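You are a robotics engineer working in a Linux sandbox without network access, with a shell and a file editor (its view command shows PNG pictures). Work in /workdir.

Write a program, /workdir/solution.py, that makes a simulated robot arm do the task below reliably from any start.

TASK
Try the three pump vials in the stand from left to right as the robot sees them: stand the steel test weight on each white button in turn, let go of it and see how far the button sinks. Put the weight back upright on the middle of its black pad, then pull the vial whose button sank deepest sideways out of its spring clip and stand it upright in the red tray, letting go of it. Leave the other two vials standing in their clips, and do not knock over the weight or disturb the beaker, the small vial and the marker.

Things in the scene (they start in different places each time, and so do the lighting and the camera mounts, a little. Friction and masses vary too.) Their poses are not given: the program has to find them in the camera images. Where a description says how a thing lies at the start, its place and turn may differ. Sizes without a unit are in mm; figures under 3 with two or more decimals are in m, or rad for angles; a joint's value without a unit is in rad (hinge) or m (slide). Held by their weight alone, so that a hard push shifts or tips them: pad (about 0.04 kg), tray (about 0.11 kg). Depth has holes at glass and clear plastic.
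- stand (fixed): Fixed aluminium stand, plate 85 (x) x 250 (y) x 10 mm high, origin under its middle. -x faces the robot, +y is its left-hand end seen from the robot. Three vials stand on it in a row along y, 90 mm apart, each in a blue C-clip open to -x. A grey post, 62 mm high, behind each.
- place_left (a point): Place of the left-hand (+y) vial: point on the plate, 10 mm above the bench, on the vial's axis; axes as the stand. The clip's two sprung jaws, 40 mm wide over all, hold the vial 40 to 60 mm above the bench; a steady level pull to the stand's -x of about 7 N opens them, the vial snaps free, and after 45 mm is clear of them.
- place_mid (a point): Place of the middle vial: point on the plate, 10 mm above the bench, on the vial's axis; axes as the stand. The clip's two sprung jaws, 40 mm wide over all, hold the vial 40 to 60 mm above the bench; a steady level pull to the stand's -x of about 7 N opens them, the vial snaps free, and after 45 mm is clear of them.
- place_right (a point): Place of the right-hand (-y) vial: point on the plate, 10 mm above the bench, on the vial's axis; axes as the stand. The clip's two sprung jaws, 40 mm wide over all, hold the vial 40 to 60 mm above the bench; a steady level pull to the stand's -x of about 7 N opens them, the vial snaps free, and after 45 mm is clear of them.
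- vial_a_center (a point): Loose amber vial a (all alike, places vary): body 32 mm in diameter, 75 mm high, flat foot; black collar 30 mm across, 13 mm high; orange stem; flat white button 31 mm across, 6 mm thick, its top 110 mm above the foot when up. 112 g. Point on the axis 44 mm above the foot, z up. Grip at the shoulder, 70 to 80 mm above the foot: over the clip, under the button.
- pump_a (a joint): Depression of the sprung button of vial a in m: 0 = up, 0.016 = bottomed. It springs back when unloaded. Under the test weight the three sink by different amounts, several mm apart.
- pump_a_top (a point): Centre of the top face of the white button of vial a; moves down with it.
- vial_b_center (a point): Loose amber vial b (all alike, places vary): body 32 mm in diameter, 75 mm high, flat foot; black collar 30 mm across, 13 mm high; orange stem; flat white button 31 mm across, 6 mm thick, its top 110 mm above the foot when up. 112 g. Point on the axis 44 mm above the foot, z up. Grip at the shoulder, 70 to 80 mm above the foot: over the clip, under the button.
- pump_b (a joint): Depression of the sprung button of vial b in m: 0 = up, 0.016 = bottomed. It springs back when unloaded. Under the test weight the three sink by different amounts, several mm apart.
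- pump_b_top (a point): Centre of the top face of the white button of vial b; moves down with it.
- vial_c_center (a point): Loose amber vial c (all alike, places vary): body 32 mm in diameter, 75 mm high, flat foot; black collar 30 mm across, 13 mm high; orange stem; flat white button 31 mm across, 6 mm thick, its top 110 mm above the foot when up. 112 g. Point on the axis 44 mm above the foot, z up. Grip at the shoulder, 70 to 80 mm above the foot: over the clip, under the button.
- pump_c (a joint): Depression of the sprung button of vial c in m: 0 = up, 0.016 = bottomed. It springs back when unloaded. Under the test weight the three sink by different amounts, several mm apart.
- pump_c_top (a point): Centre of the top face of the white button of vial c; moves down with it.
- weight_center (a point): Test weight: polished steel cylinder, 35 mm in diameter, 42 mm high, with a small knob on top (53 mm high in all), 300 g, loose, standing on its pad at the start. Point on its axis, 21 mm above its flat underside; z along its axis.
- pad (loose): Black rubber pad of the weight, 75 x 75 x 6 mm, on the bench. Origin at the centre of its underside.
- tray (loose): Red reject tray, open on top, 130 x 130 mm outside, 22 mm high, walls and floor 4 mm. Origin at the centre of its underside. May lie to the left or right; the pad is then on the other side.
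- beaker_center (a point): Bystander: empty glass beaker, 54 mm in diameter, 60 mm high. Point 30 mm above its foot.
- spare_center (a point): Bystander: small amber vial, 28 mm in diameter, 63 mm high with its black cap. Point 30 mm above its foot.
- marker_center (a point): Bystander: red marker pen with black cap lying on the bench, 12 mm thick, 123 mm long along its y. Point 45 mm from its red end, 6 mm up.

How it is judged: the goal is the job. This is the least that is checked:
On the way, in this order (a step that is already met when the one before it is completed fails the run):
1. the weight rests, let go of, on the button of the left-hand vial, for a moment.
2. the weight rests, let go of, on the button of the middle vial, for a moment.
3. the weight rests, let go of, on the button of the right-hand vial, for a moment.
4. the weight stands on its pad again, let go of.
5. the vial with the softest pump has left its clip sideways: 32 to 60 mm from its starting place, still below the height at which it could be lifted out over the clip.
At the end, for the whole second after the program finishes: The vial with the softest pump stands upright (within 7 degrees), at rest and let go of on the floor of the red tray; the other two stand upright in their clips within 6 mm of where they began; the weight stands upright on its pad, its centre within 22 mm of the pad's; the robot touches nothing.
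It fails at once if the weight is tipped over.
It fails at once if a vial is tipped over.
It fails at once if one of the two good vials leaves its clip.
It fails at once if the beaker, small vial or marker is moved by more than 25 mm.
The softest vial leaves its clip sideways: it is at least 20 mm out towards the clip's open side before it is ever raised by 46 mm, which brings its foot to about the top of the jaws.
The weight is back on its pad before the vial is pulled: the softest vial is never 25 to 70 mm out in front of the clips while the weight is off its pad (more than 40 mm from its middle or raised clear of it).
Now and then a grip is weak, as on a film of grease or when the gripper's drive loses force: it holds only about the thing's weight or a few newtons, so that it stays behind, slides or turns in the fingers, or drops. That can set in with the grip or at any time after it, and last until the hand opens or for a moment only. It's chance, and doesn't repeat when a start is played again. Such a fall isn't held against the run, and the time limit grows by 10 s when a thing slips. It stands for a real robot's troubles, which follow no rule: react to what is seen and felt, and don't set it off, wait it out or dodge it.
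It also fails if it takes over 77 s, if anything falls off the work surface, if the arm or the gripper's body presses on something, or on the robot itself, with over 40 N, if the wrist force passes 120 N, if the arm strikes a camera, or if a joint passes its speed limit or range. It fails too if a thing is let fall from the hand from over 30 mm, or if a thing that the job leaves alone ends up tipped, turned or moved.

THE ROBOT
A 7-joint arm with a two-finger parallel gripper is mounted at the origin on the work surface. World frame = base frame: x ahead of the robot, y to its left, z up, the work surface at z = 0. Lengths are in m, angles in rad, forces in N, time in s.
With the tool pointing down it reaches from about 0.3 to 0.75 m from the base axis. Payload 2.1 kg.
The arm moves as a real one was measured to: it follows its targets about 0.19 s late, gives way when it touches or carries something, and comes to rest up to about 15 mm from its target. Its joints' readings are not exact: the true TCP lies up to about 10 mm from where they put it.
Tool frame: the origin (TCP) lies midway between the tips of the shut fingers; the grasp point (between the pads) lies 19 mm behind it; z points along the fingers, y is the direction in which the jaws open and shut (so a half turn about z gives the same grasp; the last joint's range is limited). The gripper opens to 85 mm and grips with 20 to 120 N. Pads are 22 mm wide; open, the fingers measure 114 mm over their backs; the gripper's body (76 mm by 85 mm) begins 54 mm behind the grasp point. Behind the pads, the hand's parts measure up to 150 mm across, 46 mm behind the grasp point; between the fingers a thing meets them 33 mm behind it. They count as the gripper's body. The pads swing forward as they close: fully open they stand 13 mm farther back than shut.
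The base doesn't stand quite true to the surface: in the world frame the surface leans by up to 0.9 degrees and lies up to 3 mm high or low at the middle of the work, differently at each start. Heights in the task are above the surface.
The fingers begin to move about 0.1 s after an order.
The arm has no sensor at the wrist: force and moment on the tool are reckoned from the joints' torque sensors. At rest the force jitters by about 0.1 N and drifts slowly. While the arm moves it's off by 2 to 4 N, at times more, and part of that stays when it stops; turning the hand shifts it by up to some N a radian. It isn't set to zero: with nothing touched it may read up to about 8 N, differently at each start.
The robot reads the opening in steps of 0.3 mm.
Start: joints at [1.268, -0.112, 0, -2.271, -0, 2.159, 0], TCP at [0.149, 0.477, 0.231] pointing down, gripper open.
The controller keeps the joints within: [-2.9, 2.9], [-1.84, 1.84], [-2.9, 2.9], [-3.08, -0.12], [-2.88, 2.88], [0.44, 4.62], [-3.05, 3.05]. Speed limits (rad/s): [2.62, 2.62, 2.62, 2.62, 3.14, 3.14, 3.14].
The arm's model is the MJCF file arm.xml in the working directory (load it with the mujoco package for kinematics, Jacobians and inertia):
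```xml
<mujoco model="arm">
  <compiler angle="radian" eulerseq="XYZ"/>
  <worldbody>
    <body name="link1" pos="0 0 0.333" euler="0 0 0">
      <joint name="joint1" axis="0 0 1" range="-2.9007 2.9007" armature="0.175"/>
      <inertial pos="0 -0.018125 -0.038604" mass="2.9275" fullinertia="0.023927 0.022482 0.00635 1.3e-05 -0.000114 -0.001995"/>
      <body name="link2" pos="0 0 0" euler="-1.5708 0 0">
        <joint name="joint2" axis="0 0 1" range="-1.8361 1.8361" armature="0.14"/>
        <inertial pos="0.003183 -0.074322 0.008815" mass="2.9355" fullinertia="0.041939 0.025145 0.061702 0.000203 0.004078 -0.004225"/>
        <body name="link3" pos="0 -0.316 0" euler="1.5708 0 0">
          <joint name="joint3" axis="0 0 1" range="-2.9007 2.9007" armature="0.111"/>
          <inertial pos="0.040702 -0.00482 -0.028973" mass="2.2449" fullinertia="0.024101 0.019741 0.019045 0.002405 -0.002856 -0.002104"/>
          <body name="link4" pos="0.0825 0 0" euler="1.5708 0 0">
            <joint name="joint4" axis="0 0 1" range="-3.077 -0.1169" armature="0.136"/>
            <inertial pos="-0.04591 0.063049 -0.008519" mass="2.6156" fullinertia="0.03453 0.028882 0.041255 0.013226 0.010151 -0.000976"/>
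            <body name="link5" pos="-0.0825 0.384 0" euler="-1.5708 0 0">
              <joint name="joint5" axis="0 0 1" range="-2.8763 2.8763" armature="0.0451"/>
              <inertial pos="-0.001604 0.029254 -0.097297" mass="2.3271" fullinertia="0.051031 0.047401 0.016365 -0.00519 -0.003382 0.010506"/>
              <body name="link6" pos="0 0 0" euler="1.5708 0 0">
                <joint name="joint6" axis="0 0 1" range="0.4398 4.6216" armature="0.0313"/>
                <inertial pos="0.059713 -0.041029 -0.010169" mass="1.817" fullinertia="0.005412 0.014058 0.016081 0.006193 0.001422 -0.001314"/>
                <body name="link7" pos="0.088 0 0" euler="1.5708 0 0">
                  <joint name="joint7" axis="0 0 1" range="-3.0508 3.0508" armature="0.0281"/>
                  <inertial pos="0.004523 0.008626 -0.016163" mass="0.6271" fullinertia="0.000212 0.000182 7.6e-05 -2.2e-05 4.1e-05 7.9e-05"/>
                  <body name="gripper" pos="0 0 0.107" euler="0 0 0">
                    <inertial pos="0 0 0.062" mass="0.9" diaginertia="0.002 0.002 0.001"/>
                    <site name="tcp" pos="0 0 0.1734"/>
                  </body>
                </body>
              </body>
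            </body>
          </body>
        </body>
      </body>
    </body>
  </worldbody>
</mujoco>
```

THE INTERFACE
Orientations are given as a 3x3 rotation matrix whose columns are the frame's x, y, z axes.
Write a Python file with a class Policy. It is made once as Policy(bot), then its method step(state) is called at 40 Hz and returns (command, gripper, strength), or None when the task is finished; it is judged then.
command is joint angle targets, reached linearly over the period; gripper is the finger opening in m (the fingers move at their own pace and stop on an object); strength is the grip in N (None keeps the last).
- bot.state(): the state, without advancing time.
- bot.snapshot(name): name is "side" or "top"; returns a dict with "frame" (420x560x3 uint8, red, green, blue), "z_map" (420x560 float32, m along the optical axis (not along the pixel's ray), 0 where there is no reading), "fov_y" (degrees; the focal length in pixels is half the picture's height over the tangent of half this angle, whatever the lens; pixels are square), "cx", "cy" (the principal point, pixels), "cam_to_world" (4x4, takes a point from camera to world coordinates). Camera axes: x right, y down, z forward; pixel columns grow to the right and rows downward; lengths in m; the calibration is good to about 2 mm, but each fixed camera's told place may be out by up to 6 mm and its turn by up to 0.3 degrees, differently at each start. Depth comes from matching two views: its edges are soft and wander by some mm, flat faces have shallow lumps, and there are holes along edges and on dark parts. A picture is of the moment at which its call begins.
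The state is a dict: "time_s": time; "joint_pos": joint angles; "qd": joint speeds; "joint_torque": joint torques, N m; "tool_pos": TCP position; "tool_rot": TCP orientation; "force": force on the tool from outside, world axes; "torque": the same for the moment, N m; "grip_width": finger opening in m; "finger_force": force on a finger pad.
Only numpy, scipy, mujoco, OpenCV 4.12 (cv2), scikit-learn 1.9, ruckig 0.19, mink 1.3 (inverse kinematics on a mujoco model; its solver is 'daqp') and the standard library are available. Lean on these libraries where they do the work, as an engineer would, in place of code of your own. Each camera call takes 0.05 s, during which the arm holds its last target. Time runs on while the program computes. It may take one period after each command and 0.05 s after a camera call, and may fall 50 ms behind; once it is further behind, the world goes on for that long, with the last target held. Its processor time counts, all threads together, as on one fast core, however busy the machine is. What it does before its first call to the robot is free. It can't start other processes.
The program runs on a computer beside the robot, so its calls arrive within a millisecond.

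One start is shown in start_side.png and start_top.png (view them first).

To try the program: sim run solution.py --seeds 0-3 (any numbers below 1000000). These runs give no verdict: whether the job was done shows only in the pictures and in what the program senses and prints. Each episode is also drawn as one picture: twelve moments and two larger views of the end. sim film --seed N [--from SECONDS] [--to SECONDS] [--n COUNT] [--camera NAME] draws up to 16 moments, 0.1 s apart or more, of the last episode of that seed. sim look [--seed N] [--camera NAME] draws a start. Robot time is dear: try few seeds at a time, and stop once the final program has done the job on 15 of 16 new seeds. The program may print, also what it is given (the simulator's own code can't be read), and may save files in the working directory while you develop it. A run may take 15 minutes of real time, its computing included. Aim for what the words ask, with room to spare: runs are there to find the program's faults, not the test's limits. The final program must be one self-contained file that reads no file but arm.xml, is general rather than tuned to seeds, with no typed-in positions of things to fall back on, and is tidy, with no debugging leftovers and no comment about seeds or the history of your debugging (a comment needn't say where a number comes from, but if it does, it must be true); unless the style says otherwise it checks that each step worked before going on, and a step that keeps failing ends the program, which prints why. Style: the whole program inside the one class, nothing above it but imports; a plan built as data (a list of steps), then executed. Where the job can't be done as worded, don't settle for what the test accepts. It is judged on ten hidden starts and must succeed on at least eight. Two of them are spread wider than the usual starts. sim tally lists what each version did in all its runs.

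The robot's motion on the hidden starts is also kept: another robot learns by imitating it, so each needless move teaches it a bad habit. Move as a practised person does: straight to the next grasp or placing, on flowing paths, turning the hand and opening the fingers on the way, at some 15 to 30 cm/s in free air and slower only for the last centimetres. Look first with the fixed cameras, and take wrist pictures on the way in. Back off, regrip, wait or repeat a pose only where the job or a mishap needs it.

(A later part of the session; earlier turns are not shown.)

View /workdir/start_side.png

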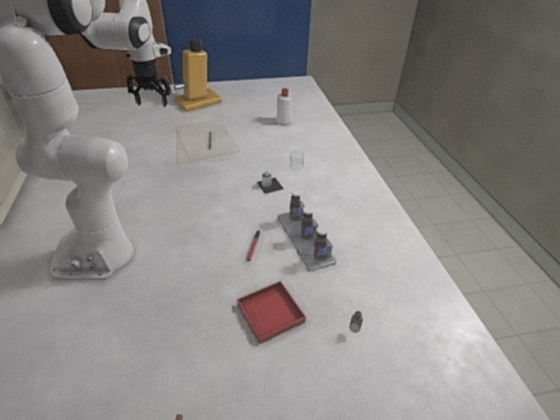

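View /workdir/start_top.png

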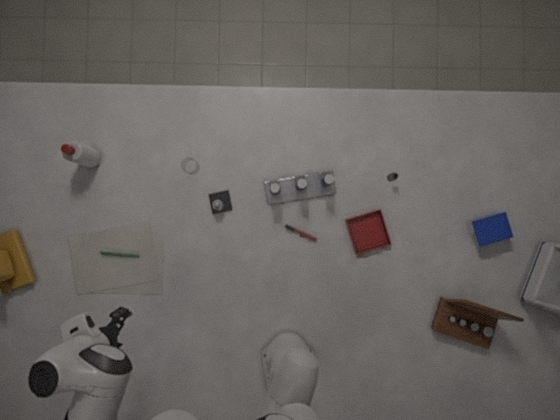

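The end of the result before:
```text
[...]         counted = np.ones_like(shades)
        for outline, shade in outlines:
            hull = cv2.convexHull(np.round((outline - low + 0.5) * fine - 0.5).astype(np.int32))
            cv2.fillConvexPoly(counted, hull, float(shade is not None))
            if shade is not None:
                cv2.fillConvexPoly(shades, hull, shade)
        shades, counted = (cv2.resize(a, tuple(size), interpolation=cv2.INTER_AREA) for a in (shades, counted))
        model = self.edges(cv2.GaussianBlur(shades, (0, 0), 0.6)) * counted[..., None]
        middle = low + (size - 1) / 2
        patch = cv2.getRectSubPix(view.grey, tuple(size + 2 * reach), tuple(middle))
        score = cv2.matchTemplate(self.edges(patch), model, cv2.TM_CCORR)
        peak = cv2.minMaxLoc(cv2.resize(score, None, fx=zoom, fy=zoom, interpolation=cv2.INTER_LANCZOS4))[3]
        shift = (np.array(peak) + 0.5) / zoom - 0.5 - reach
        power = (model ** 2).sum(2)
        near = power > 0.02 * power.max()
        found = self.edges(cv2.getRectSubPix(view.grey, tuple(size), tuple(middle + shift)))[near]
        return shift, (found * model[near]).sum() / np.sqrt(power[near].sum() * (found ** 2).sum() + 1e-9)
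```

```bash
cd /workdir && sed -n 318,578p solution.py
```

```text
        """The thing has left the fingers: it stands where it stood, or has to be searched for."""
        thing = self.held
        if self.apart(self.here(), thing.foot) < (0.035 if thing is self.vial else 0.008):
            self.halt()
        else:
            self.route.clear()
            thing.foot = None
        yield from self.release(self.OPEN)
        raise self.Mishap(f"the {thing.name} slipped out of the fingers")

    def search(self, thing):
        """Swings the arm out of the top camera's way and looks for a thing that was lost."""
        yield from self.settle()
        lost_at = self.here()
        bearing = np.arctan2(lost_at[1], lost_at[0]) + 0.8
        aside = np.array([0.38 * np.cos(bearing), 0.38 * np.sin(bearing), 0.24])
        self.travel(aside, self.lead[3], lift=0.06, descent=0.0)
        yield from self.settle()
        top, side = self.look("top", 2), self.look("side", 2)
        points, heights = self.relief(top)
        if thing is self.vial:
            others = np.delete(self.vials, self.softest, axis=0)
            spots = [spot for spot in self.button_tops(top, points, heights)
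                     if self.apart(others, spot + self.top_shift).min() > 0.03]
        else:
            for foot in self.vials:
                if np.sum((self.apart(points + self.top_shift, foot) < 0.02) & (abs(heights - 0.155) < 0.015)) > 20:
                    thing.rebound = np.clip(self.read_sink(side, foot), 0.001, 0.016)
                    thing.foot = foot + (self.VIAL_HEIGHT - thing.rebound) * self.UP
                    return
            tall = self.obstacles[self.height(self.bench, self.obstacles) > 0.035]
            spots = [spot for spot in self.weight_tops(top, points, heights)
                     if self.apart(tall, spot + self.top_shift).min() > 0.012]
        spot = min(spots, key=lambda spot: self.apart(spot, lost_at), default=None)
        if spot is None or self.apart(spot, lost_at) > 0.35:
            raise self.Failure(f"the {thing.name} is nowhere seen standing upright")
        support = self.support_under(spot + self.top_shift)
        if thing is self.vial:
            thing.foot = self.on_bench(self.place_button(top, spot, support + thing.height) + self.top_shift, support)
        else:
            thing.foot, thing.rebound = self.place_weight(top, side, spot, support, self.top_shift), 0.0

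    def support_under(self, point):
        """The height above the bench of what a thing at a point stands on."""
        way = point - self.vials[1]
        if abs(way @ self.out) < 0.043 and abs(way @ np.cross(self.out, self.UP)) < 0.125:
            return self.PLATE_TOP
        if self.apart(point, self.pad) < 0.042:
            return self.PAD_TOP
        return self.TRAY_FLOOR if self.apart(point, self.tray) < 0.07 else 0.0

    # ------------------------------------------------------------------ motion

    def until(self, condition, timeout=12.0):
        """Waits for a condition, and watches meanwhile that what is held stays between the fingers."""
        end = self.state["time_s"] + timeout
        while not condition() and self.state["time_s"] < end:
            yield
            if self.held and self.state["grip_width"] < self.held_width - 0.006:
                yield from self.let_slip()
            elif self.held and self.grip_is_weak(self.held):
                self.faltered, self.strength = True, self.FULL_STRENGTH

    def pause(self, seconds):
        yield from self.until(lambda: False, seconds)

    def arrived(self):
        return not self.route and np.linalg.norm(self.trail[3] - self.lead) < 1e-6

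    def settle(self):
        yield from self.until(self.arrived)
        yield from self.pause(0.075)
        yield from self.until(lambda: np.linalg.norm(self.state["tool_pos"] - self.lead[:3]) < 0.0017, 0.4)

    def here(self):
        return self.state["tool_pos"] + self.offset

    def route_end(self):
        return self.route[-1][0] if self.route else self.lead + np.append(self.offset, 0)

    @staticmethod
    def apart(a, b):
        return np.linalg.norm((a - b)[..., :2], axis=-1)

    def go(self, point, yaw, speed):
        self.trimming = True
        self.route.append((np.append(point, yaw), speed))

    def halt(self):
        self.route.clear()
        self.lead = self.poses[-1]
        self.trail.extend([self.lead] * len(self.trail))

    def descend(self, point, yaw):
        if self.route_end()[2] - point[2] > 0.035:
            self.go(point + 0.022 * self.UP, yaw, self.BRISK)
        self.go(point, yaw, self.SLOW)

    def travel(self, point, yaw, lift, descent):
        """Rises by `lift` and takes the lowest arch over the obstacles to `descent` above a point."""
        start, start_yaw = self.route_end()[:3], self.route_end()[3]
        hang, margin = (self.hang, self.held.margin) if self.held else (0.0, 0.025)
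        share = np.linspace(0, 1, 40)
        line = start + share[:, None] * (point - start)
        inmost = min(line[:, :2], key=np.linalg.norm)
        bend = max(min(self.NEAREST, *self.apart(line[[0, -1]], 0)) / np.linalg.norm(inmost) - 1, 0) * inmost
        line[:, :2] += np.outer(np.sin(np.pi * share), bend)
        apart = spatial.distance.cdist(line[:, :2], self.obstacles[:, :2])
        lowest = np.select([apart < 0.055, apart < 0.095], [hang, -0.035], -1.0)
        line[:, 2] = (self.obstacles[:, 2] + lowest).max(1) + margin
        line[0, 2] = max(line[0, 2], start[2] + lift)
        line[-1, 2] = max(line[-1, 2], point[2] + descent)
        outline = np.vstack([np.c_[share, line[:, 2]], [(0, -10), (1, -10)]])
        line[:, 2] = np.interp(share, *outline[np.sort(spatial.ConvexHull(outline).vertices)[:-2]].T)
        if self.held:
            self.go(start + lift * self.UP, start_yaw, self.LIFTING)
        for part, waypoint in zip(share, line):
            self.go(waypoint, start_yaw + part * (yaw - start_yaw), self.FAST if part else self.BRISK)

    def facing(self, point):
        """The yaw at which the side camera looks through the gap between the fingers."""
        return np.arctan2(*(point - self.eye)[1::-1])

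    def hidden(self, foot):
        """Whether something stands in or beside the side camera's line of sight to the weight at a place."""
        sight, near = self.eye - foot, self.obstacles - foot
        share = near[:, :2] @ sight[:2] / (sight[:2] @ sight[:2])
        aside = self.apart(near, np.outer(share, sight))
        return np.any((share > 0.04) & (aside < 0.02) & (near[:, 2] > share * sight[2] - 0.005))

    def in_view(self, foot):
        """Whether the side camera can see the weight at a place between the fingers."""
        return abs(np.arctan2(*self.state["tool_rot"][1::-1, 0]) - self.facing(foot)) < 0.6 and not self.hidden(foot)

    def free_yaw(self, foot, thing, wanted):
        """The yaw nearest to the wanted one at which the open hand has room around a thing."""
        near = self.obstacles - foot - thing.grip * self.UP
        near = near[near[:, 2] > -0.005]
        half_span = np.interp(near[:, 2], [0.03, 0.04, 0.06], [0.046, 0.063, 0.072])
        half_depth = np.interp(near[:, 2], [0.03, 0.07, 0.1], [0.014, 0.022, 0.044])

        def merit(yaw):
            depth = abs(near[:, :2] @ (np.cos(yaw), np.sin(yaw))) - half_depth
            span = abs(near[:, :2] @ (-np.sin(yaw), np.cos(yaw))) - half_span
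            return np.maximum(depth, span).min(initial=0.015) - 0.004 * abs(yaw - wanted)

        yaws = wanted + np.radians(np.arange(-90, 81, 10))
        return max(yaws[abs(yaws - np.arctan2(foot[1], foot[0])) < self.WRIST_RANGE], key=merit)

    def advance(self):
        """Runs a lead point along the route for a period; the hand follows its smoothed trail."""
        left = self.TICK
        while self.route and left > 0:
            goal, speed = self.route[0]
            way = goal - np.append(self.offset, 0) - self.lead
            needed = max(np.linalg.norm(way[:3]) / speed, abs(way[3]) / self.TURN_RATE)
            if needed <= left:
                self.route.popleft()
            self.lead = self.lead + way * (left / max(needed, left))
            left -= needed
        self.trail.append(self.lead)
        pose = self.window @ np.array(self.trail)
        turn = mink.SO3.from_z_radians(pose[3]) @ mink.SO3.from_x_radians(np.pi)
        self.tool_task.set_target(mink.SE3.from_rotation_and_translation(turn, pose[:3]))
        for _ in range(2):
            move = mink.solve_ik(self.arm, [self.tool_task, self.elbow_task], 1.0, "daqp", 1e-8)
            self.arm.integrate_inplace(move, 1.0)
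        self.poses.append(pose)
        self.joints.append(self.arm.q)

    def servo(self):
        """Joint targets that make up for the arm's inertia, damping, friction, load and standing error."""
        overdue, due, _, before, now, after = self.joints
        speed = (after - before) / (2 * self.TICK)
        accel = np.clip((after - 2 * now + before) / self.TICK ** 2, -4, 4)
        if self.trimming:
            error = (overdue + due) / 2 - self.state["joint_pos"]
            gain = np.interp(np.linalg.norm(speed[:6]), [0.2, 0.6], [1.8, 0.5])
            self.trim = np.clip(self.trim + gain * self.TICK * error, -0.04, 0.04)
            self.slide_sense = np.clip(self.slide_sense + (speed + 2 * error) * self.TICK / 0.002, -1, 1)
        self.load += 0.2 * ((self.held.load if self.held else 0.0) - self.load)
        jac, torque = np.zeros((6, 7)), np.zeros(7)
        mujoco.mj_forward(self.model, self.arm.data)
        mujoco.mj_jacBody(self.model, self.arm.data, jac[:3], jac[3:], self.model.body("gripper").id)
        mujoco.mj_mulM(self.model, self.arm.data, torque, accel)
        torque += (self.JOINT_DAMPING + jac.T @ self.HAND_DAMPING @ jac) @ speed
        torque += self.FRICTION * self.slide_sense + self.load * jac[2]
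        command = now + self.trim + np.linalg.solve(self.JOINT_STIFFNESS + jac.T @ self.HAND_STIFFNESS @ jac, torque)
        return np.clip(command, *(self.model.jnt_range + (0.03, -0.03)).T)

    # ------------------------------------------------------------------ finding the things

    def read_scene(self, top, side):
        self.eye = side.eye
        self.top_bench, self.bench = self.fit_bench(top), self.fit_bench(side)
        points, heights = self.relief(top)
        self.find_vials(top, side, self.button_tops(top, points, heights))
        self.tray = self.on_bench(self.find_tray(top) + self.top_shift, self.TRAY_FLOOR)
        corners, spot = self.find_pad(top, self.weight_tops(top, points, heights))
        pad, shift = corners.mean(0), self.shift_at_pad(side, corners, spot)
        self.pad = self.on_bench(pad + shift, self.PAD_TOP)

        glass = ndimage.binary_opening(top.depth == 0, np.ones((3, 3)))
        points[glass] = self.at_height(top, self.top_bench, np.argwhere(glass)[:, ::-1], 0.03)
        heights[glass] = 0.065
        solid = (heights > 0.015) & (heights < 0.17) & self.in_reach(points)
        solid &= np.where(glass, self.apart(points, pad) > 0.068, self.apart(points, spot) > 0.036)
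        self.obstacles = self.on_bench(points[solid] + self.top_shift, heights[solid])
        self.weight.foot = self.place_weight(top, side, spot, self.PAD_TOP, shift)

    def relief(self, top):
        points = self.cloud(top)
        return points, np.where(top.depth > 0, self.height(self.top_bench, points), np.nan)

    def button_tops(self, top, points, heights):
        blobs = self.blobs((heights > 0.095) & (heights < 0.14) & self.in_reach(points))
        return [self.at_height(top, self.top_bench, pixels.mean(0), self.BUTTON_TOP)
                for pixels in blobs if 20 < len(pixels) < 180]

    def weight_tops(self, top, points, heights):
        spots = []
        for pixels in self.blobs((heights > 0.03) & self.in_reach(points)):
            level = np.percentile(heights[pixels[:, 1], pixels[:, 0]], 75)
            if 45 < len(pixels) < 220 and 0.039 < level < 0.066:
                spots.append(self.at_height(top, self.top_bench, pixels.mean(0), level - 0.003))
        return spots

    def find_vials(self, top, side, spots):
        """Finds the row, left to right, and from it the shift between the two cameras' worlds."""
        def misfit(trio):
            left, middle, right = trio
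            return abs(self.apart(left, right) - 2 * self.VIAL_PITCH) + self.apart(left + right, 2 * middle)

        trios = [t for t in itertools.permutations(spots, 3) if np.cross(t[2], t[0])[2] > 0 and misfit(t) < 0.04]
        if not trios:
            raise self.Mishap("no row of three vials is seen")
        left, middle, right = (self.place_button(top, spot, self.BUTTON_TOP) for spot in min(trios, key=misfit))
        row = (left - right) / np.linalg.norm(left - right)
        feet = [self.on_bench((left + middle + right) / 3 + k * self.VIAL_PITCH * row, self.PLATE_TOP)
                for k in (1, 0, -1)]
        far_to_near = sorted(feet, key=lambda foot: -self.apart(foot, side.eye))
        shift, quality = self.match(side, [part for foot in far_to_near for part in self.vial_parts(foot)], 8)
        if quality < 0.4:
            raise self.Mishap("the two cameras disagree about the vials")
        pixel = self.project(side, feet[1] + self.VIAL_HEIGHT * self.UP) + shift
        self.top_shift = (self.at_height(side, self.bench, pixel, self.BUTTON_TOP) - feet[1]) * (1, 1, 0)
        self.vials = [self.on_bench(foot + self.top_shift, self.PLATE_TOP) for foot in feet]
        self.out = np.cross(self.UP, row)

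    def place_button(self, top, spot, height):
        shift, _ = self.match(top, self.vial_parts(spot - self.VIAL_HEIGHT * self.UP), 3, ground=0.8)
        return self.at_height(top, self.top_bench, self.project(top, spot) + shift, height)

    def find_tray(self, top):
        red, green, blue = np.moveaxis(cv2.blur(top.rgb, (3, 3)), 2, 0)
        mask = (red > 1.35 * green + 3) & (red - green > 2.5 * abs(green - blue))
        boxes = []
        for pixels in self.blobs(ndimage.binary_opening(mask, np.ones((7, 7)))):
            points = self.at_height(top, self.top_bench, pixels, 0.012)
            middle, sides, _ = cv2.minAreaRect(points[:, :2].astype(np.float32))
            boxes.append((abs(np.array(sides) - 0.13).max(), *middle, 0.0))
```

```bash
cd /workdir && sim run solution.py --seeds 200-203 2>&1 | tail -60; sim tally | tail -8
```

```text
seed 200: ran (29.59 s, 0.07 s of it while the program computed)
  peaks (forces smoothed over 0.04 s; joint_speed as a share of its limit): {'wrist_N': 10.01, 'joint_speed': 0.48}
  printed:
    Button 1 sank 11.8 mm.
    Button 2 sank 4.7 mm.
    Button 3 sank 7.2 mm.
    Vial 1 from the left is the softest.
    Done.
seed 201: ran (30.64 s, 0.07 s of it while the program computed)
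  peaks (forces smoothed over 0.04 s; joint_speed as a share of its limit): {'wrist_N': 16.78, 'joint_speed': 0.57}
  printed:
    Button 1 sank 3.5 mm.
    Button 2 sank 6.1 mm.
    Button 3 sank 10.6 mm.
    Vial 3 from the left is the softest.
    Done.
seed 202: ran (30.12 s, 0.07 s of it while the program computed)
  peaks (forces smoothed over 0.04 s; joint_speed as a share of its limit): {'wrist_N': 10.5, 'joint_speed': 0.39}
  printed:
    4.5 s, try the left pump: the weight slipped out of the fingers
    Button 1 sank 11.3 mm.
    Button 2 sank 4.8 mm.
    Button 3 sank 7.3 mm.
    19.0 s: the weight has slid 8 mm in the fingers
    Vial 1 from the left is the softest.
    Done.
seed 203: ran (29.39 s, 0.07 s of it while the program computed)
  peaks (forces smoothed over 0.04 s; joint_speed as a share of its limit): {'wrist_N': 10.44, 'joint_speed': 0.41}
  printed:
    Button 1 sank 9.8 mm.
    Button 2 sank 5.6 mm.
    Button 3 sank 2.8 mm.
    Vial 1 from the left is the softest.
    Done.
seed 200 drawn, picture: /workdir/pics/film_56_200.png
seed 201 drawn, picture: /workdir/pics/film_56_201.png
seed 202 drawn, picture: /workdir/pics/film_56_202.png
seed 203 drawn, picture: /workdir/pics/film_56_203.png
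4 run
version 5, dev.py: 2 runs, on seeds 3-4; peak wrist force 16 N, highest fall 0 mm, largest shift of a thing to be left alone 225 mm
version 6, dev.py: 4 runs, on seeds 0-3; peak wrist force 11 N, highest fall 9 mm, largest shift of a thing to be left alone 1 mm
version 7, dev.py: 4 runs, on seeds 12-15; peak wrist force 13 N, highest fall 1 mm, largest shift of a thing to be left alone 1 mm
version 8, devi.py: 2 runs, on seeds 13-14; peak wrist force 13 N, highest fall 15 mm, largest shift of a thing to be left alone 0 mm
version 9, dev.py: 8 runs, on seeds 20-27; peak wrist force 15 N, highest fall 2 mm, largest shift of a thing to be left alone 1 mm
version 10, solution.py: 8 runs, on seeds 100-107; peak wrist force 15 N, highest fall 1 mm, largest shift of a thing to be left alone 1 mm
version 11, dev.py: 3 runs, on seeds 103,105,107; peak wrist force 14 N, highest fall 38 mm, largest shift of a thing to be left alone 1 mm
version 12, solution.py as it stands: 4 runs, on seeds 200-203; peak wrist force 17 N, highest fall 2 mm, largest shift of a thing to be left alone 0 mm
```

View /workdir/pics/film_56_202.png

View /workdir/pics/film_56_201.png

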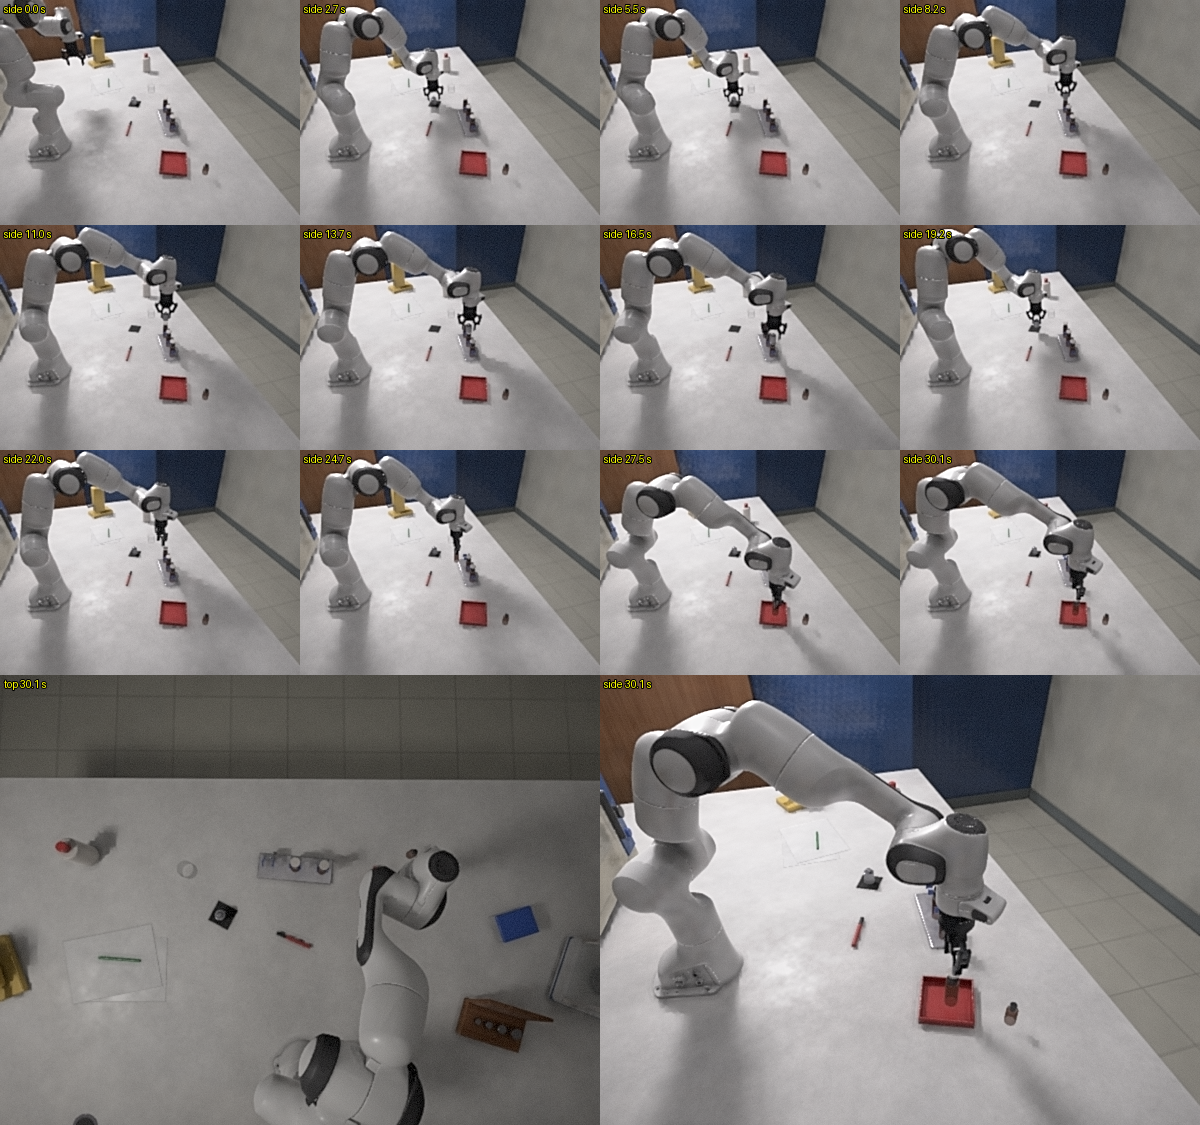

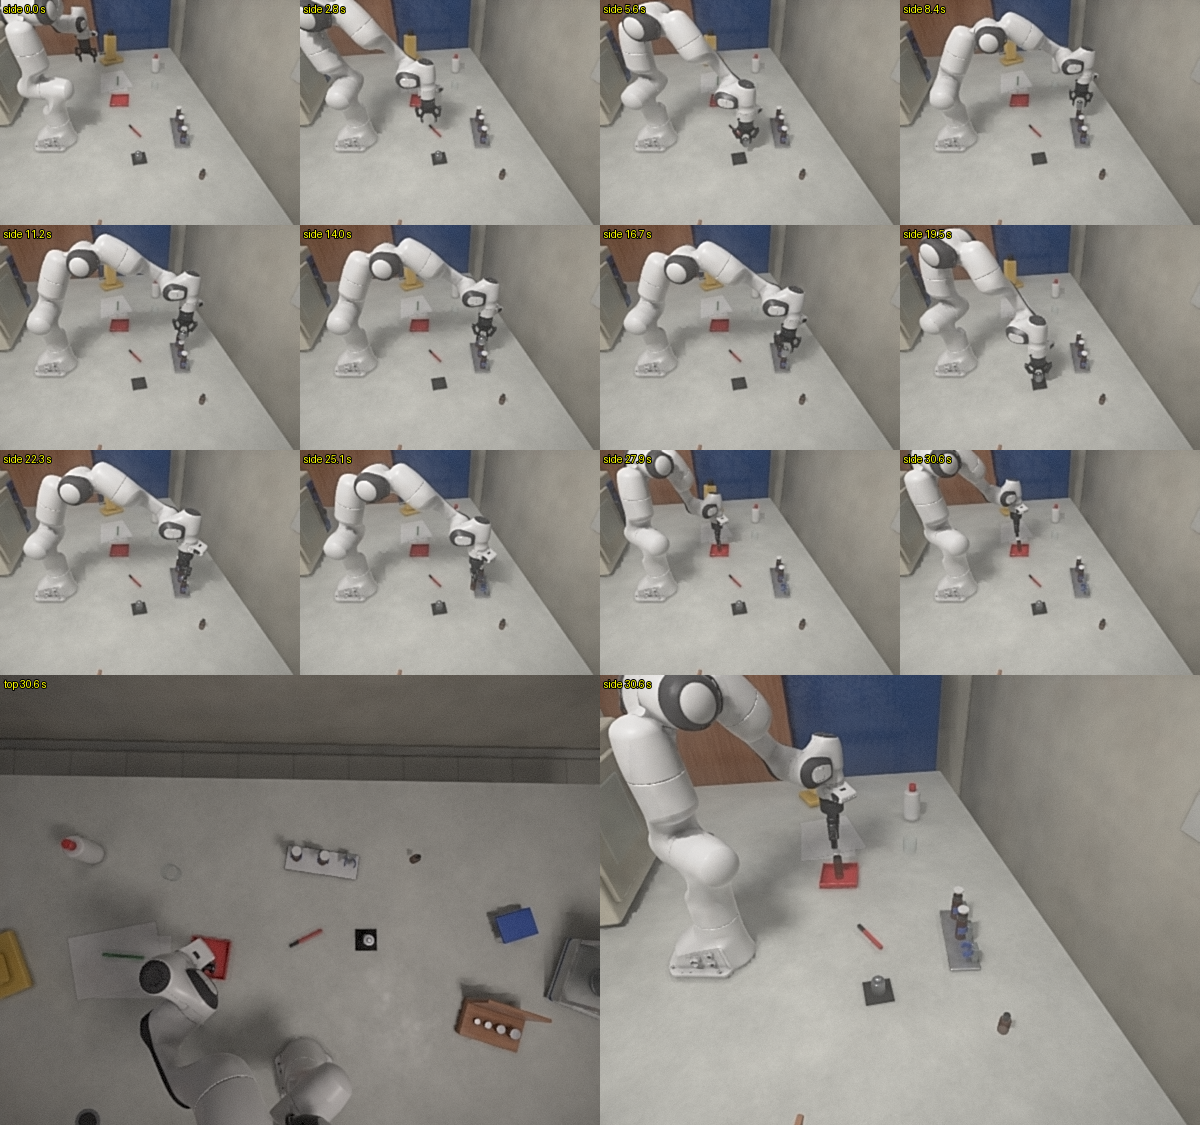

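```bash
cd /workdir && sim run solution.py --seeds 204-209 2>&1 | tail -70; sim tally | tail -1
```

```text
seed 204: ran (30.94 s, 0.07 s of it while the program computed)
  peaks (forces smoothed over 0.04 s; joint_speed as a share of its limit): {'wrist_N': 11.25, 'joint_speed': 0.56}
  printed:
    Button 1 sank 4.9 mm.
    Button 2 sank 8.2 mm.
    Button 3 sank 12.9 mm.
    Vial 3 from the left is the softest.
    Done.
seed 205: ran (32.02 s, 0.07 s of it while the program computed)
  peaks (forces smoothed over 0.04 s; joint_speed as a share of its limit): {'wrist_N': 10.1, 'joint_speed': 0.55}
  printed:
    Button 1 sank 3.4 mm.
    11.9 s, try the middle pump: the weight slipped as it was lifted
    Button 2 sank 6.1 mm.
    Button 3 sank 10.2 mm.
    Vial 3 from the left is the softest.
    Done.
seed 206: ran (30.83 s, 0.08 s of it while the program computed)
  peaks (forces smoothed over 0.04 s; joint_speed as a share of its limit): {'wrist_N': 13.09, 'joint_speed': 0.37}
  printed:
    Button 1 sank 3.1 mm.
    9.5 s, try the middle pump: the weight slipped as it was lifted
    Button 2 sank 10.7 mm.
    Button 3 sank 5.8 mm.
    Vial 2 from the left is the softest.
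    Done.
seed 207: ran (31.29 s, 0.07 s of it while the program computed)
  peaks (forces smoothed over 0.04 s; joint_speed as a share of its limit): {'wrist_N': 13.5, 'joint_speed': 0.52}
  printed:
    Button 1 sank 3.9 mm.
    Button 2 sank 6.1 mm.
    Button 3 sank 9.6 mm.
    Vial 3 from the left is the softest.
    22.8 s, move it to the tray: the grip on the vial gave way
    24.1 s, move it to the tray: the grip on the vial gave way
    Done.
seed 208: ran (29.85 s)
  peaks (forces smoothed over 0.04 s; joint_speed as a share of its limit): {'wrist_N': 10.36, 'joint_speed': 0.59}
  printed:
    Button 1 sank 6.1 mm.
    Button 2 sank 10.2 mm.
    Button 3 sank 2.7 mm.
    Vial 2 from the left is the softest.
    Done.
seed 209: ran (29.66 s, 0.06 s of it while the program computed)
  peaks (forces smoothed over 0.04 s; joint_speed as a share of its limit): {'wrist_N': 10.89, 'joint_speed': 0.6}
  printed:
    6.9 s: the weight has slid 7 mm in the fingers
    Button 1 sank 4.4 mm.
    Button 2 sank 11.4 mm.
    Button 3 sank 6.6 mm.
    Vial 2 from the left is the softest.
    Done.
seed 204 drawn, picture: /workdir/pics/film_62_204.png
seed 205 drawn, picture: /workdir/pics/film_62_205.png
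seed 206 drawn, picture: /workdir/pics/film_62_206.png
seed 207 drawn, picture: /workdir/pics/film_62_207.png
seed 208 drawn, picture: /workdir/pics/film_62_208.png
seed 209 drawn, picture: /workdir/pics/film_62_209.png
6 run
version 12, solution.py as it stands: 10 runs, on seeds 200-209; peak wrist force 17 N, highest fall 2 mm, largest shift of a thing to be left alone 1 mm
```

```bash
cd /workdir && sim run solution.py --seeds 210-215 2>&1 | tail -70; sim tally | tail -1
```

```text
seed 210: ran (27.53 s, 0.06 s of it while the program computed)
  peaks (forces smoothed over 0.04 s; joint_speed as a share of its limit): {'wrist_N': 13.76, 'joint_speed': 0.44}
  printed:
    Button 1 sank 6.2 mm.
    Button 2 sank 11.8 mm.
    Button 3 sank 5.2 mm.
    Vial 2 from the left is the softest.
    Done.
seed 211: ran (30.82 s, 0.07 s of it while the program computed)
  peaks (forces smoothed over 0.04 s; joint_speed as a share of its limit): {'wrist_N': 13.62, 'joint_speed': 0.48}
  printed:
    Button 1 sank 2.0 mm.
    Button 2 sank 4.9 mm.
    Button 3 sank 9.4 mm.
    Vial 3 from the left is the softest.
    Done.
seed 212: ran (28.7 s, 0.07 s of it while the program computed)
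  peaks (forces smoothed over 0.04 s; joint_speed as a share of its limit): {'wrist_N': 10.76, 'joint_speed': 0.22}
  printed:
    Button 1 sank 7.5 mm.
    Button 2 sank 4.2 mm.
    Button 3 sank 11.4 mm.
    Vial 3 from the left is the softest.
    Done.
seed 213: ran (34.28 s, 0.06 s of it while the program computed)
  peaks (forces smoothed over 0.04 s; joint_speed as a share of its limit): {'wrist_N': 17.16, 'joint_speed': 0.46}
  printed:
    5.8 s, try the left pump: the weight slipped out of the fingers
    8.5 s, try the left pump: the weight slipped as it was lifted
    Button 1 sank 10.4 mm.
    Button 2 sank 6.0 mm.
    Button 3 sank 3.2 mm.
    Vial 1 from the left is the softest.
    Done.
seed 214: ran (28.87 s, 0.05 s of it while the program computed)
  peaks (forces smoothed over 0.04 s; joint_speed as a share of its limit): {'wrist_N': 12.78, 'joint_speed': 0.21}
  printed:
    Button 1 sank 1.8 mm.
    Button 2 sank 4.2 mm.
    Button 3 sank 7.4 mm.
    Vial 3 from the left is the softest.
    Done.
seed 215: ran (29.58 s, 0.06 s of it while the program computed)
  peaks (forces smoothed over 0.04 s; joint_speed as a share of its limit): {'wrist_N': 17.5, 'joint_speed': 0.22}
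  printed:
    Button 1 sank 6.3 mm.
    Button 2 sank 11.6 mm.
    Button 3 sank 3.5 mm.
    Vial 2 from the left is the softest.
    Done.
seed 210 drawn, picture: /workdir/pics/film_68_210.png
seed 211 drawn, picture: /workdir/pics/film_68_211.png
seed 212 drawn, picture: /workdir/pics/film_68_212.png
seed 213 drawn, picture: /workdir/pics/film_68_213.png
seed 214 drawn, picture: /workdir/pics/film_68_214.png
seed 215 drawn, picture: /workdir/pics/film_68_215.png
6 run
version 12, solution.py as it stands: 16 runs, on seeds 200-215; peak wrist force 18 N, highest fall 2 mm, largest shift of a thing to be left alone 1 mm
```

```bash
cd /workdir && python -c "
import cv2,glob,numpy as np
ims=[]
for s in range(200,216):
    im=cv2.imread(glob.glob(f'pics/film_*_{s}.png')[0])
    c=im[675+130:675+430,600+190:600+490].copy()
    c=cv2.resize(c,None,fx=1.5,fy=1.5,interpolation=cv2.INTER_CUBIC)
    cv2.putText(c,str(s),(5,22),0,0.7,(0,255,255),2); ims.append(c)
for k in range(2):
    g=ims[8*k:8*k+8]
    cv2.imwrite(f'm{k}.png',np.vstack([np.hstack(g[:4]),np.hstack(g[4:])]))
"; sim film --seed 213 --from 4.5 --to 10 --n 16
```

View /workdir/m0.png

View /workdir/m1.png

```text
picture: /workdir/pics/part_1_213.png
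```

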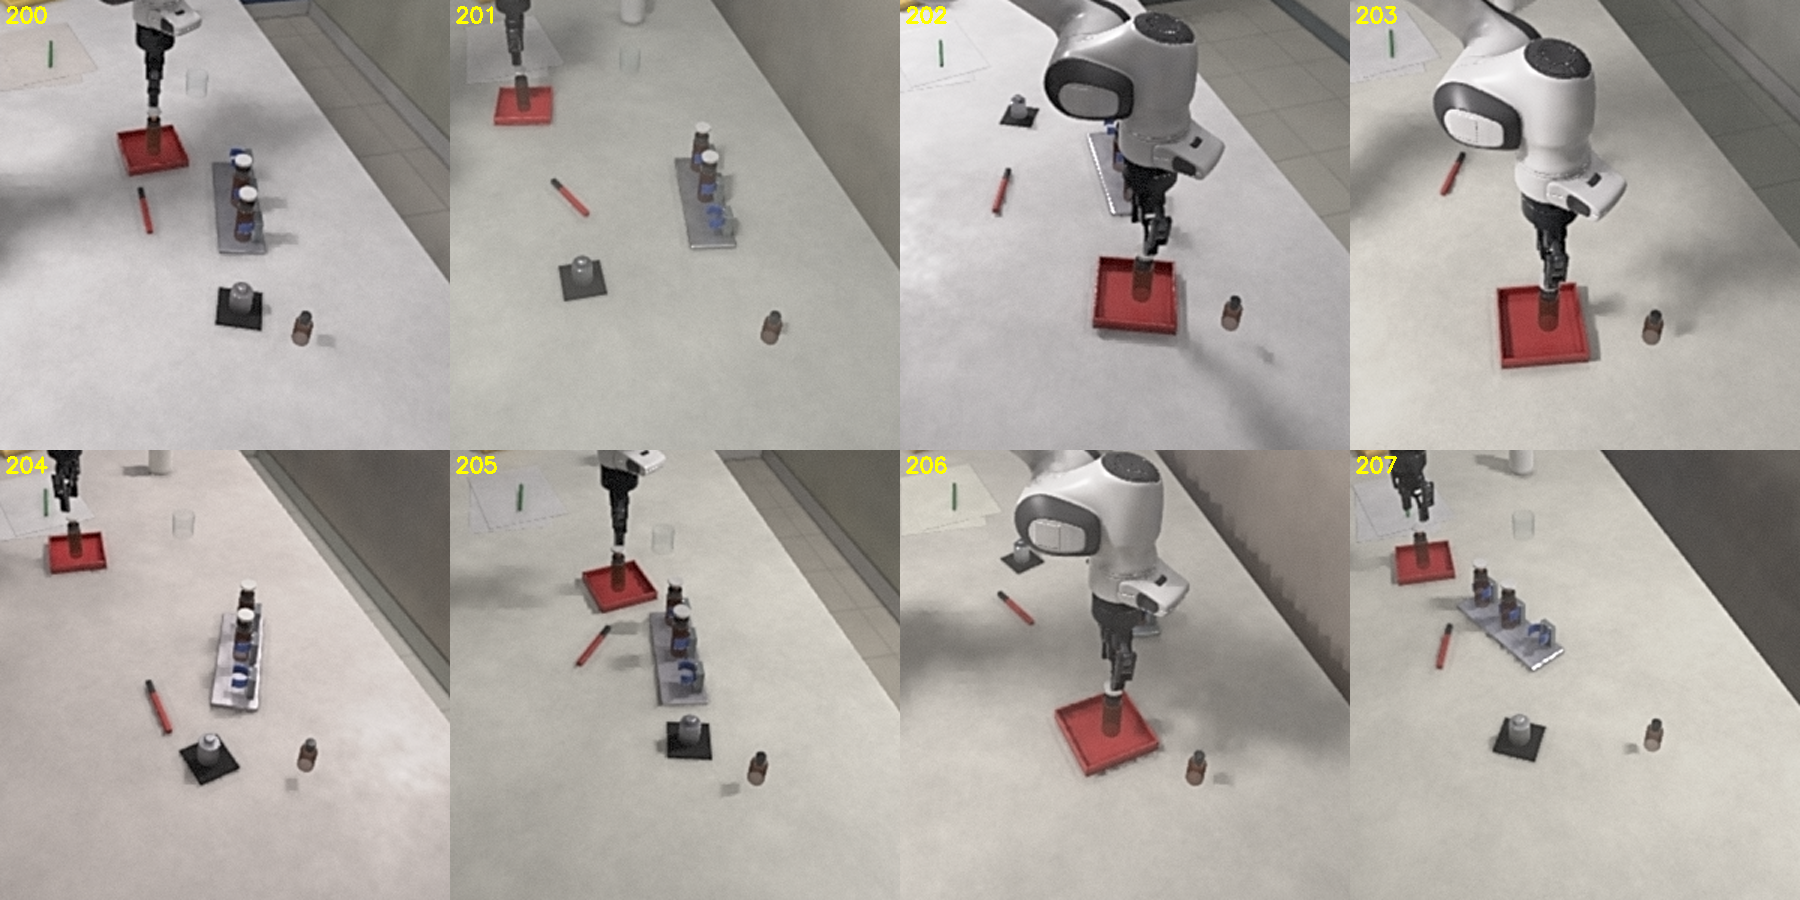

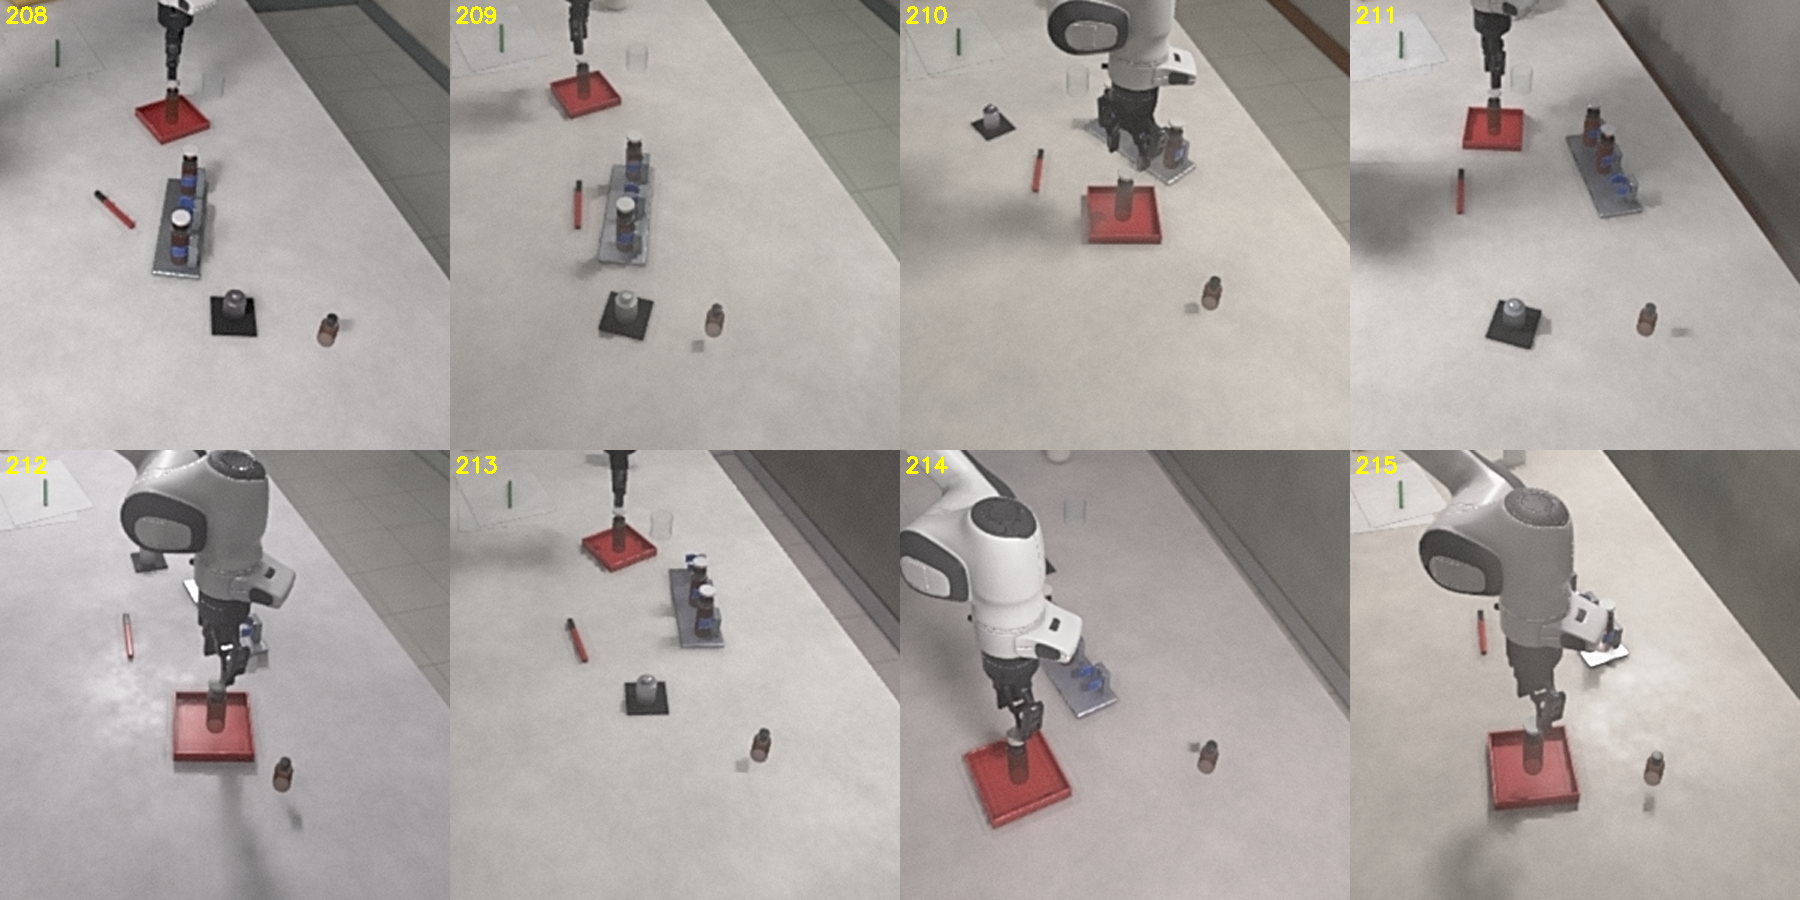

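```bash
cd /workdir && python -c "
import cv2,glob,numpy as np
ims=[]
for s in (203,206,210,212,214,215):
    im=cv2.imread(glob.glob(f'pics/film_*_{s}.png')[0])
    c=im[675+130:675+350,130:430].copy()
    c=cv2.resize(c,None,fx=2,fy=2,interpolation=cv2.INTER_CUBIC)
    cv2.putText(c,str(s),(5,22),0,0.7,(0,255,255),2); ims.append(c)
cv2.imwrite('m2.png',np.vstack([np.hstack(ims[:3]),np.hstack(ims[3:])]))
"; grep -n "#" solution.py | grep -v -- "-----"; awk 'length>120' solution.py | wc -l; sim tally
```

View /workdir/m2.png

View /workdir/pics/part_1_213.png

```text
34:    PRESS = 0.005          # how far the weight is lowered into a button's travel before it is let go
35:    OVERREACH = 0.012      # how far below its expected height a firm support is felt for
36:    PULL = 0.052           # level pull that clears the clip
42:    NEAREST = 0.34         # how near to the base axis the hand may pass
44:    # The arm's servo, fitted to recorded moves.
60:        # `grip`: the TCP's height above the foot when held; `load`: weight in N; `margin`: room kept under it
61:        # on the way; `rebound`: how far the button it stands on will follow it up.
68:        self.ahead = self.hang = 0.0    # the held thing's foot: along the tool's x, and below the TCP
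679:        # The lowest strong edge counts: the weight's shadow on the button may add another above it.
0
version 1, grab.py: 12 runs, on seeds 0-11; peak wrist force 0 N, highest fall 0 mm, largest shift of a thing to be left alone 0 mm
version 2, explore.py: 2 runs, on seeds 1,7; peak wrist force 1 N, highest fall 0 mm, largest shift of a thing to be left alone 0 mm
version 3, calib.py: 5 runs, on seeds 2-6; peak wrist force 10 N, highest fall 0 mm, largest shift of a thing to be left alone 0 mm
version 4, dev.py: 2 runs, on seeds 3-4; peak wrist force 170 N, highest fall 0 mm, largest shift of a thing to be left alone 0 mm
version 5, dev.py: 2 runs, on seeds 3-4; peak wrist force 16 N, highest fall 0 mm, largest shift of a thing to be left alone 225 mm
version 6, dev.py: 4 runs, on seeds 0-3; peak wrist force 11 N, highest fall 9 mm, largest shift of a thing to be left alone 1 mm
version 7, dev.py: 4 runs, on seeds 12-15; peak wrist force 13 N, highest fall 1 mm, largest shift of a thing to be left alone 1 mm
version 8, devi.py: 2 runs, on seeds 13-14; peak wrist force 13 N, highest fall 15 mm, largest shift of a thing to be left alone 0 mm
version 9, dev.py: 8 runs, on seeds 20-27; peak wrist force 15 N, highest fall 2 mm, largest shift of a thing to be left alone 1 mm
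version 10, solution.py: 8 runs, on seeds 100-107; peak wrist force 15 N, highest fall 1 mm, largest shift of a thing to be left alone 1 mm
version 11, dev.py: 3 runs, on seeds 103,105,107; peak wrist force 14 N, highest fall 38 mm, largest shift of a thing to be left alone 1 mm
version 12, solution.py as it stands: 16 runs, on seeds 200-215; peak wrist force 18 N, highest fall 2 mm, largest shift of a thing to be left alone 1 mm
```

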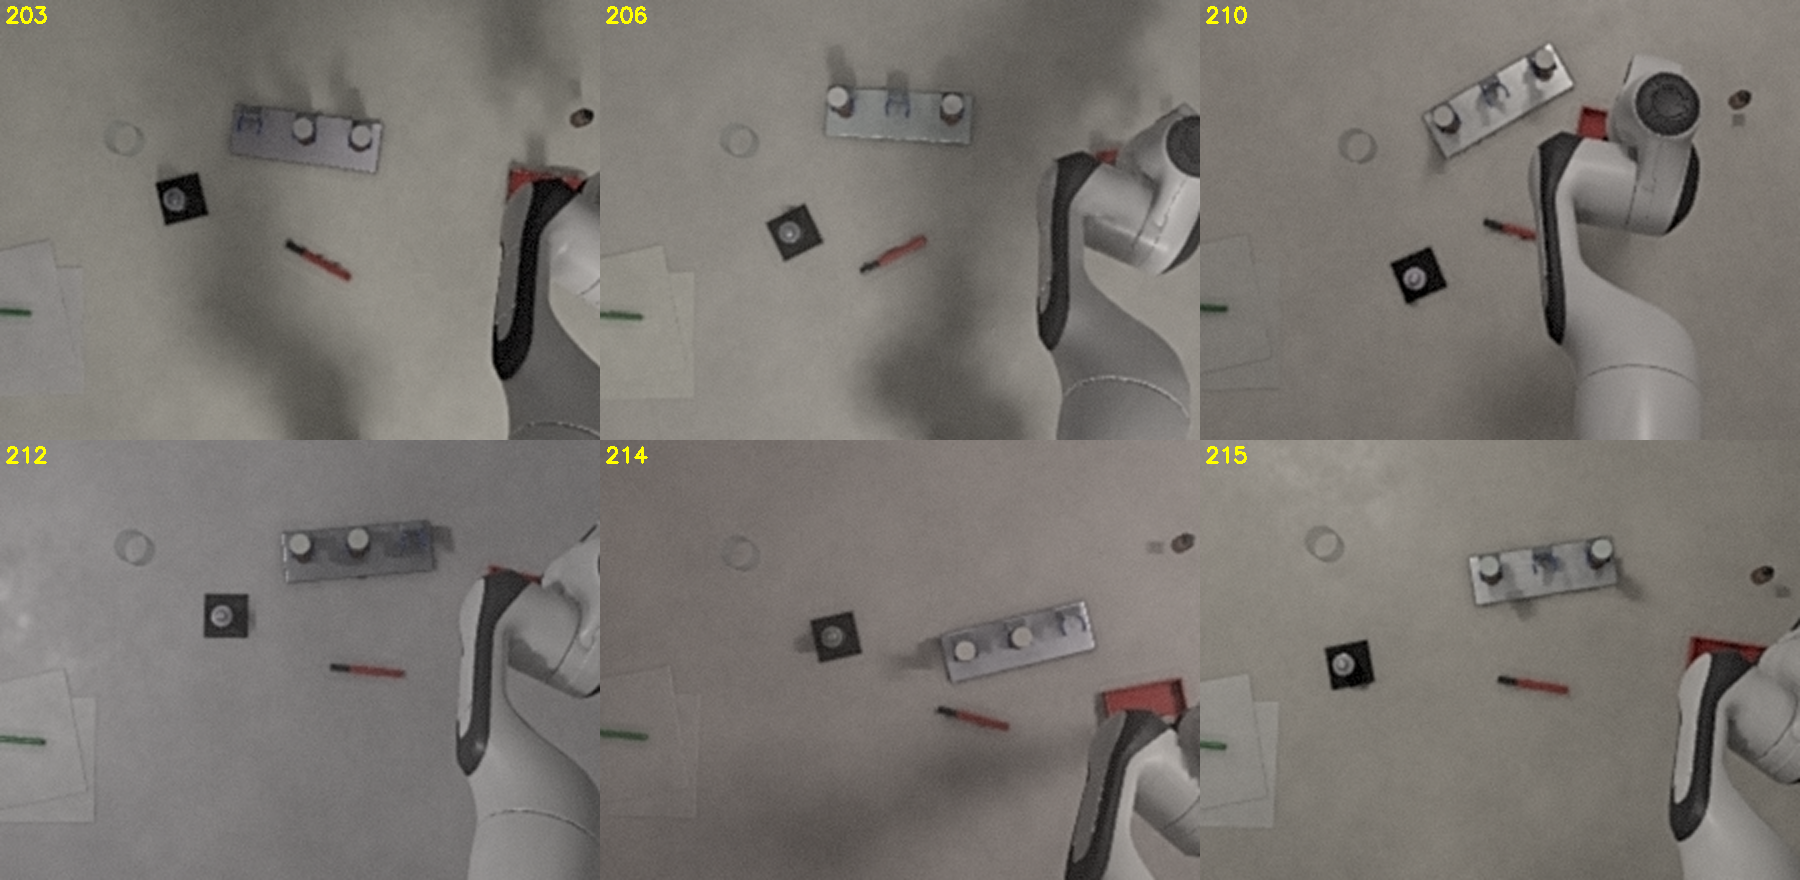

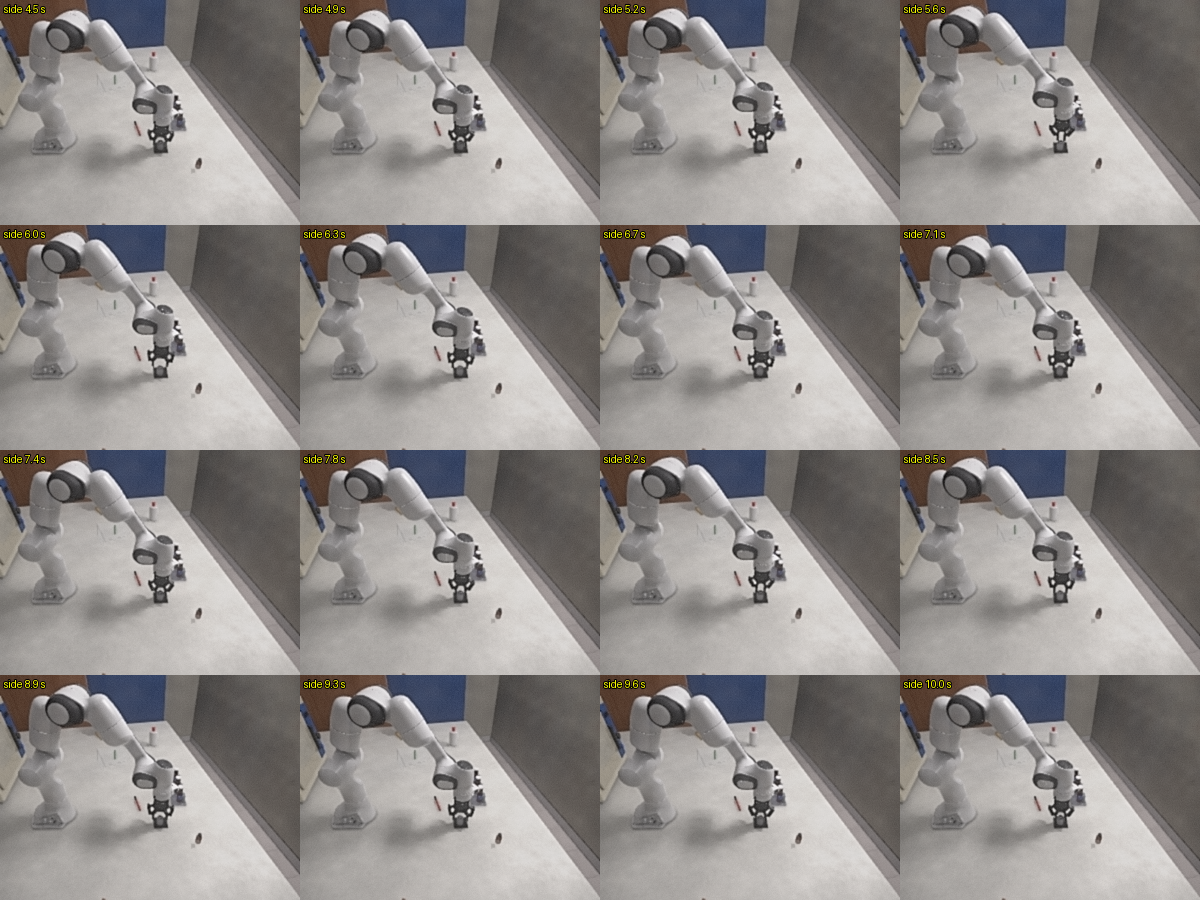

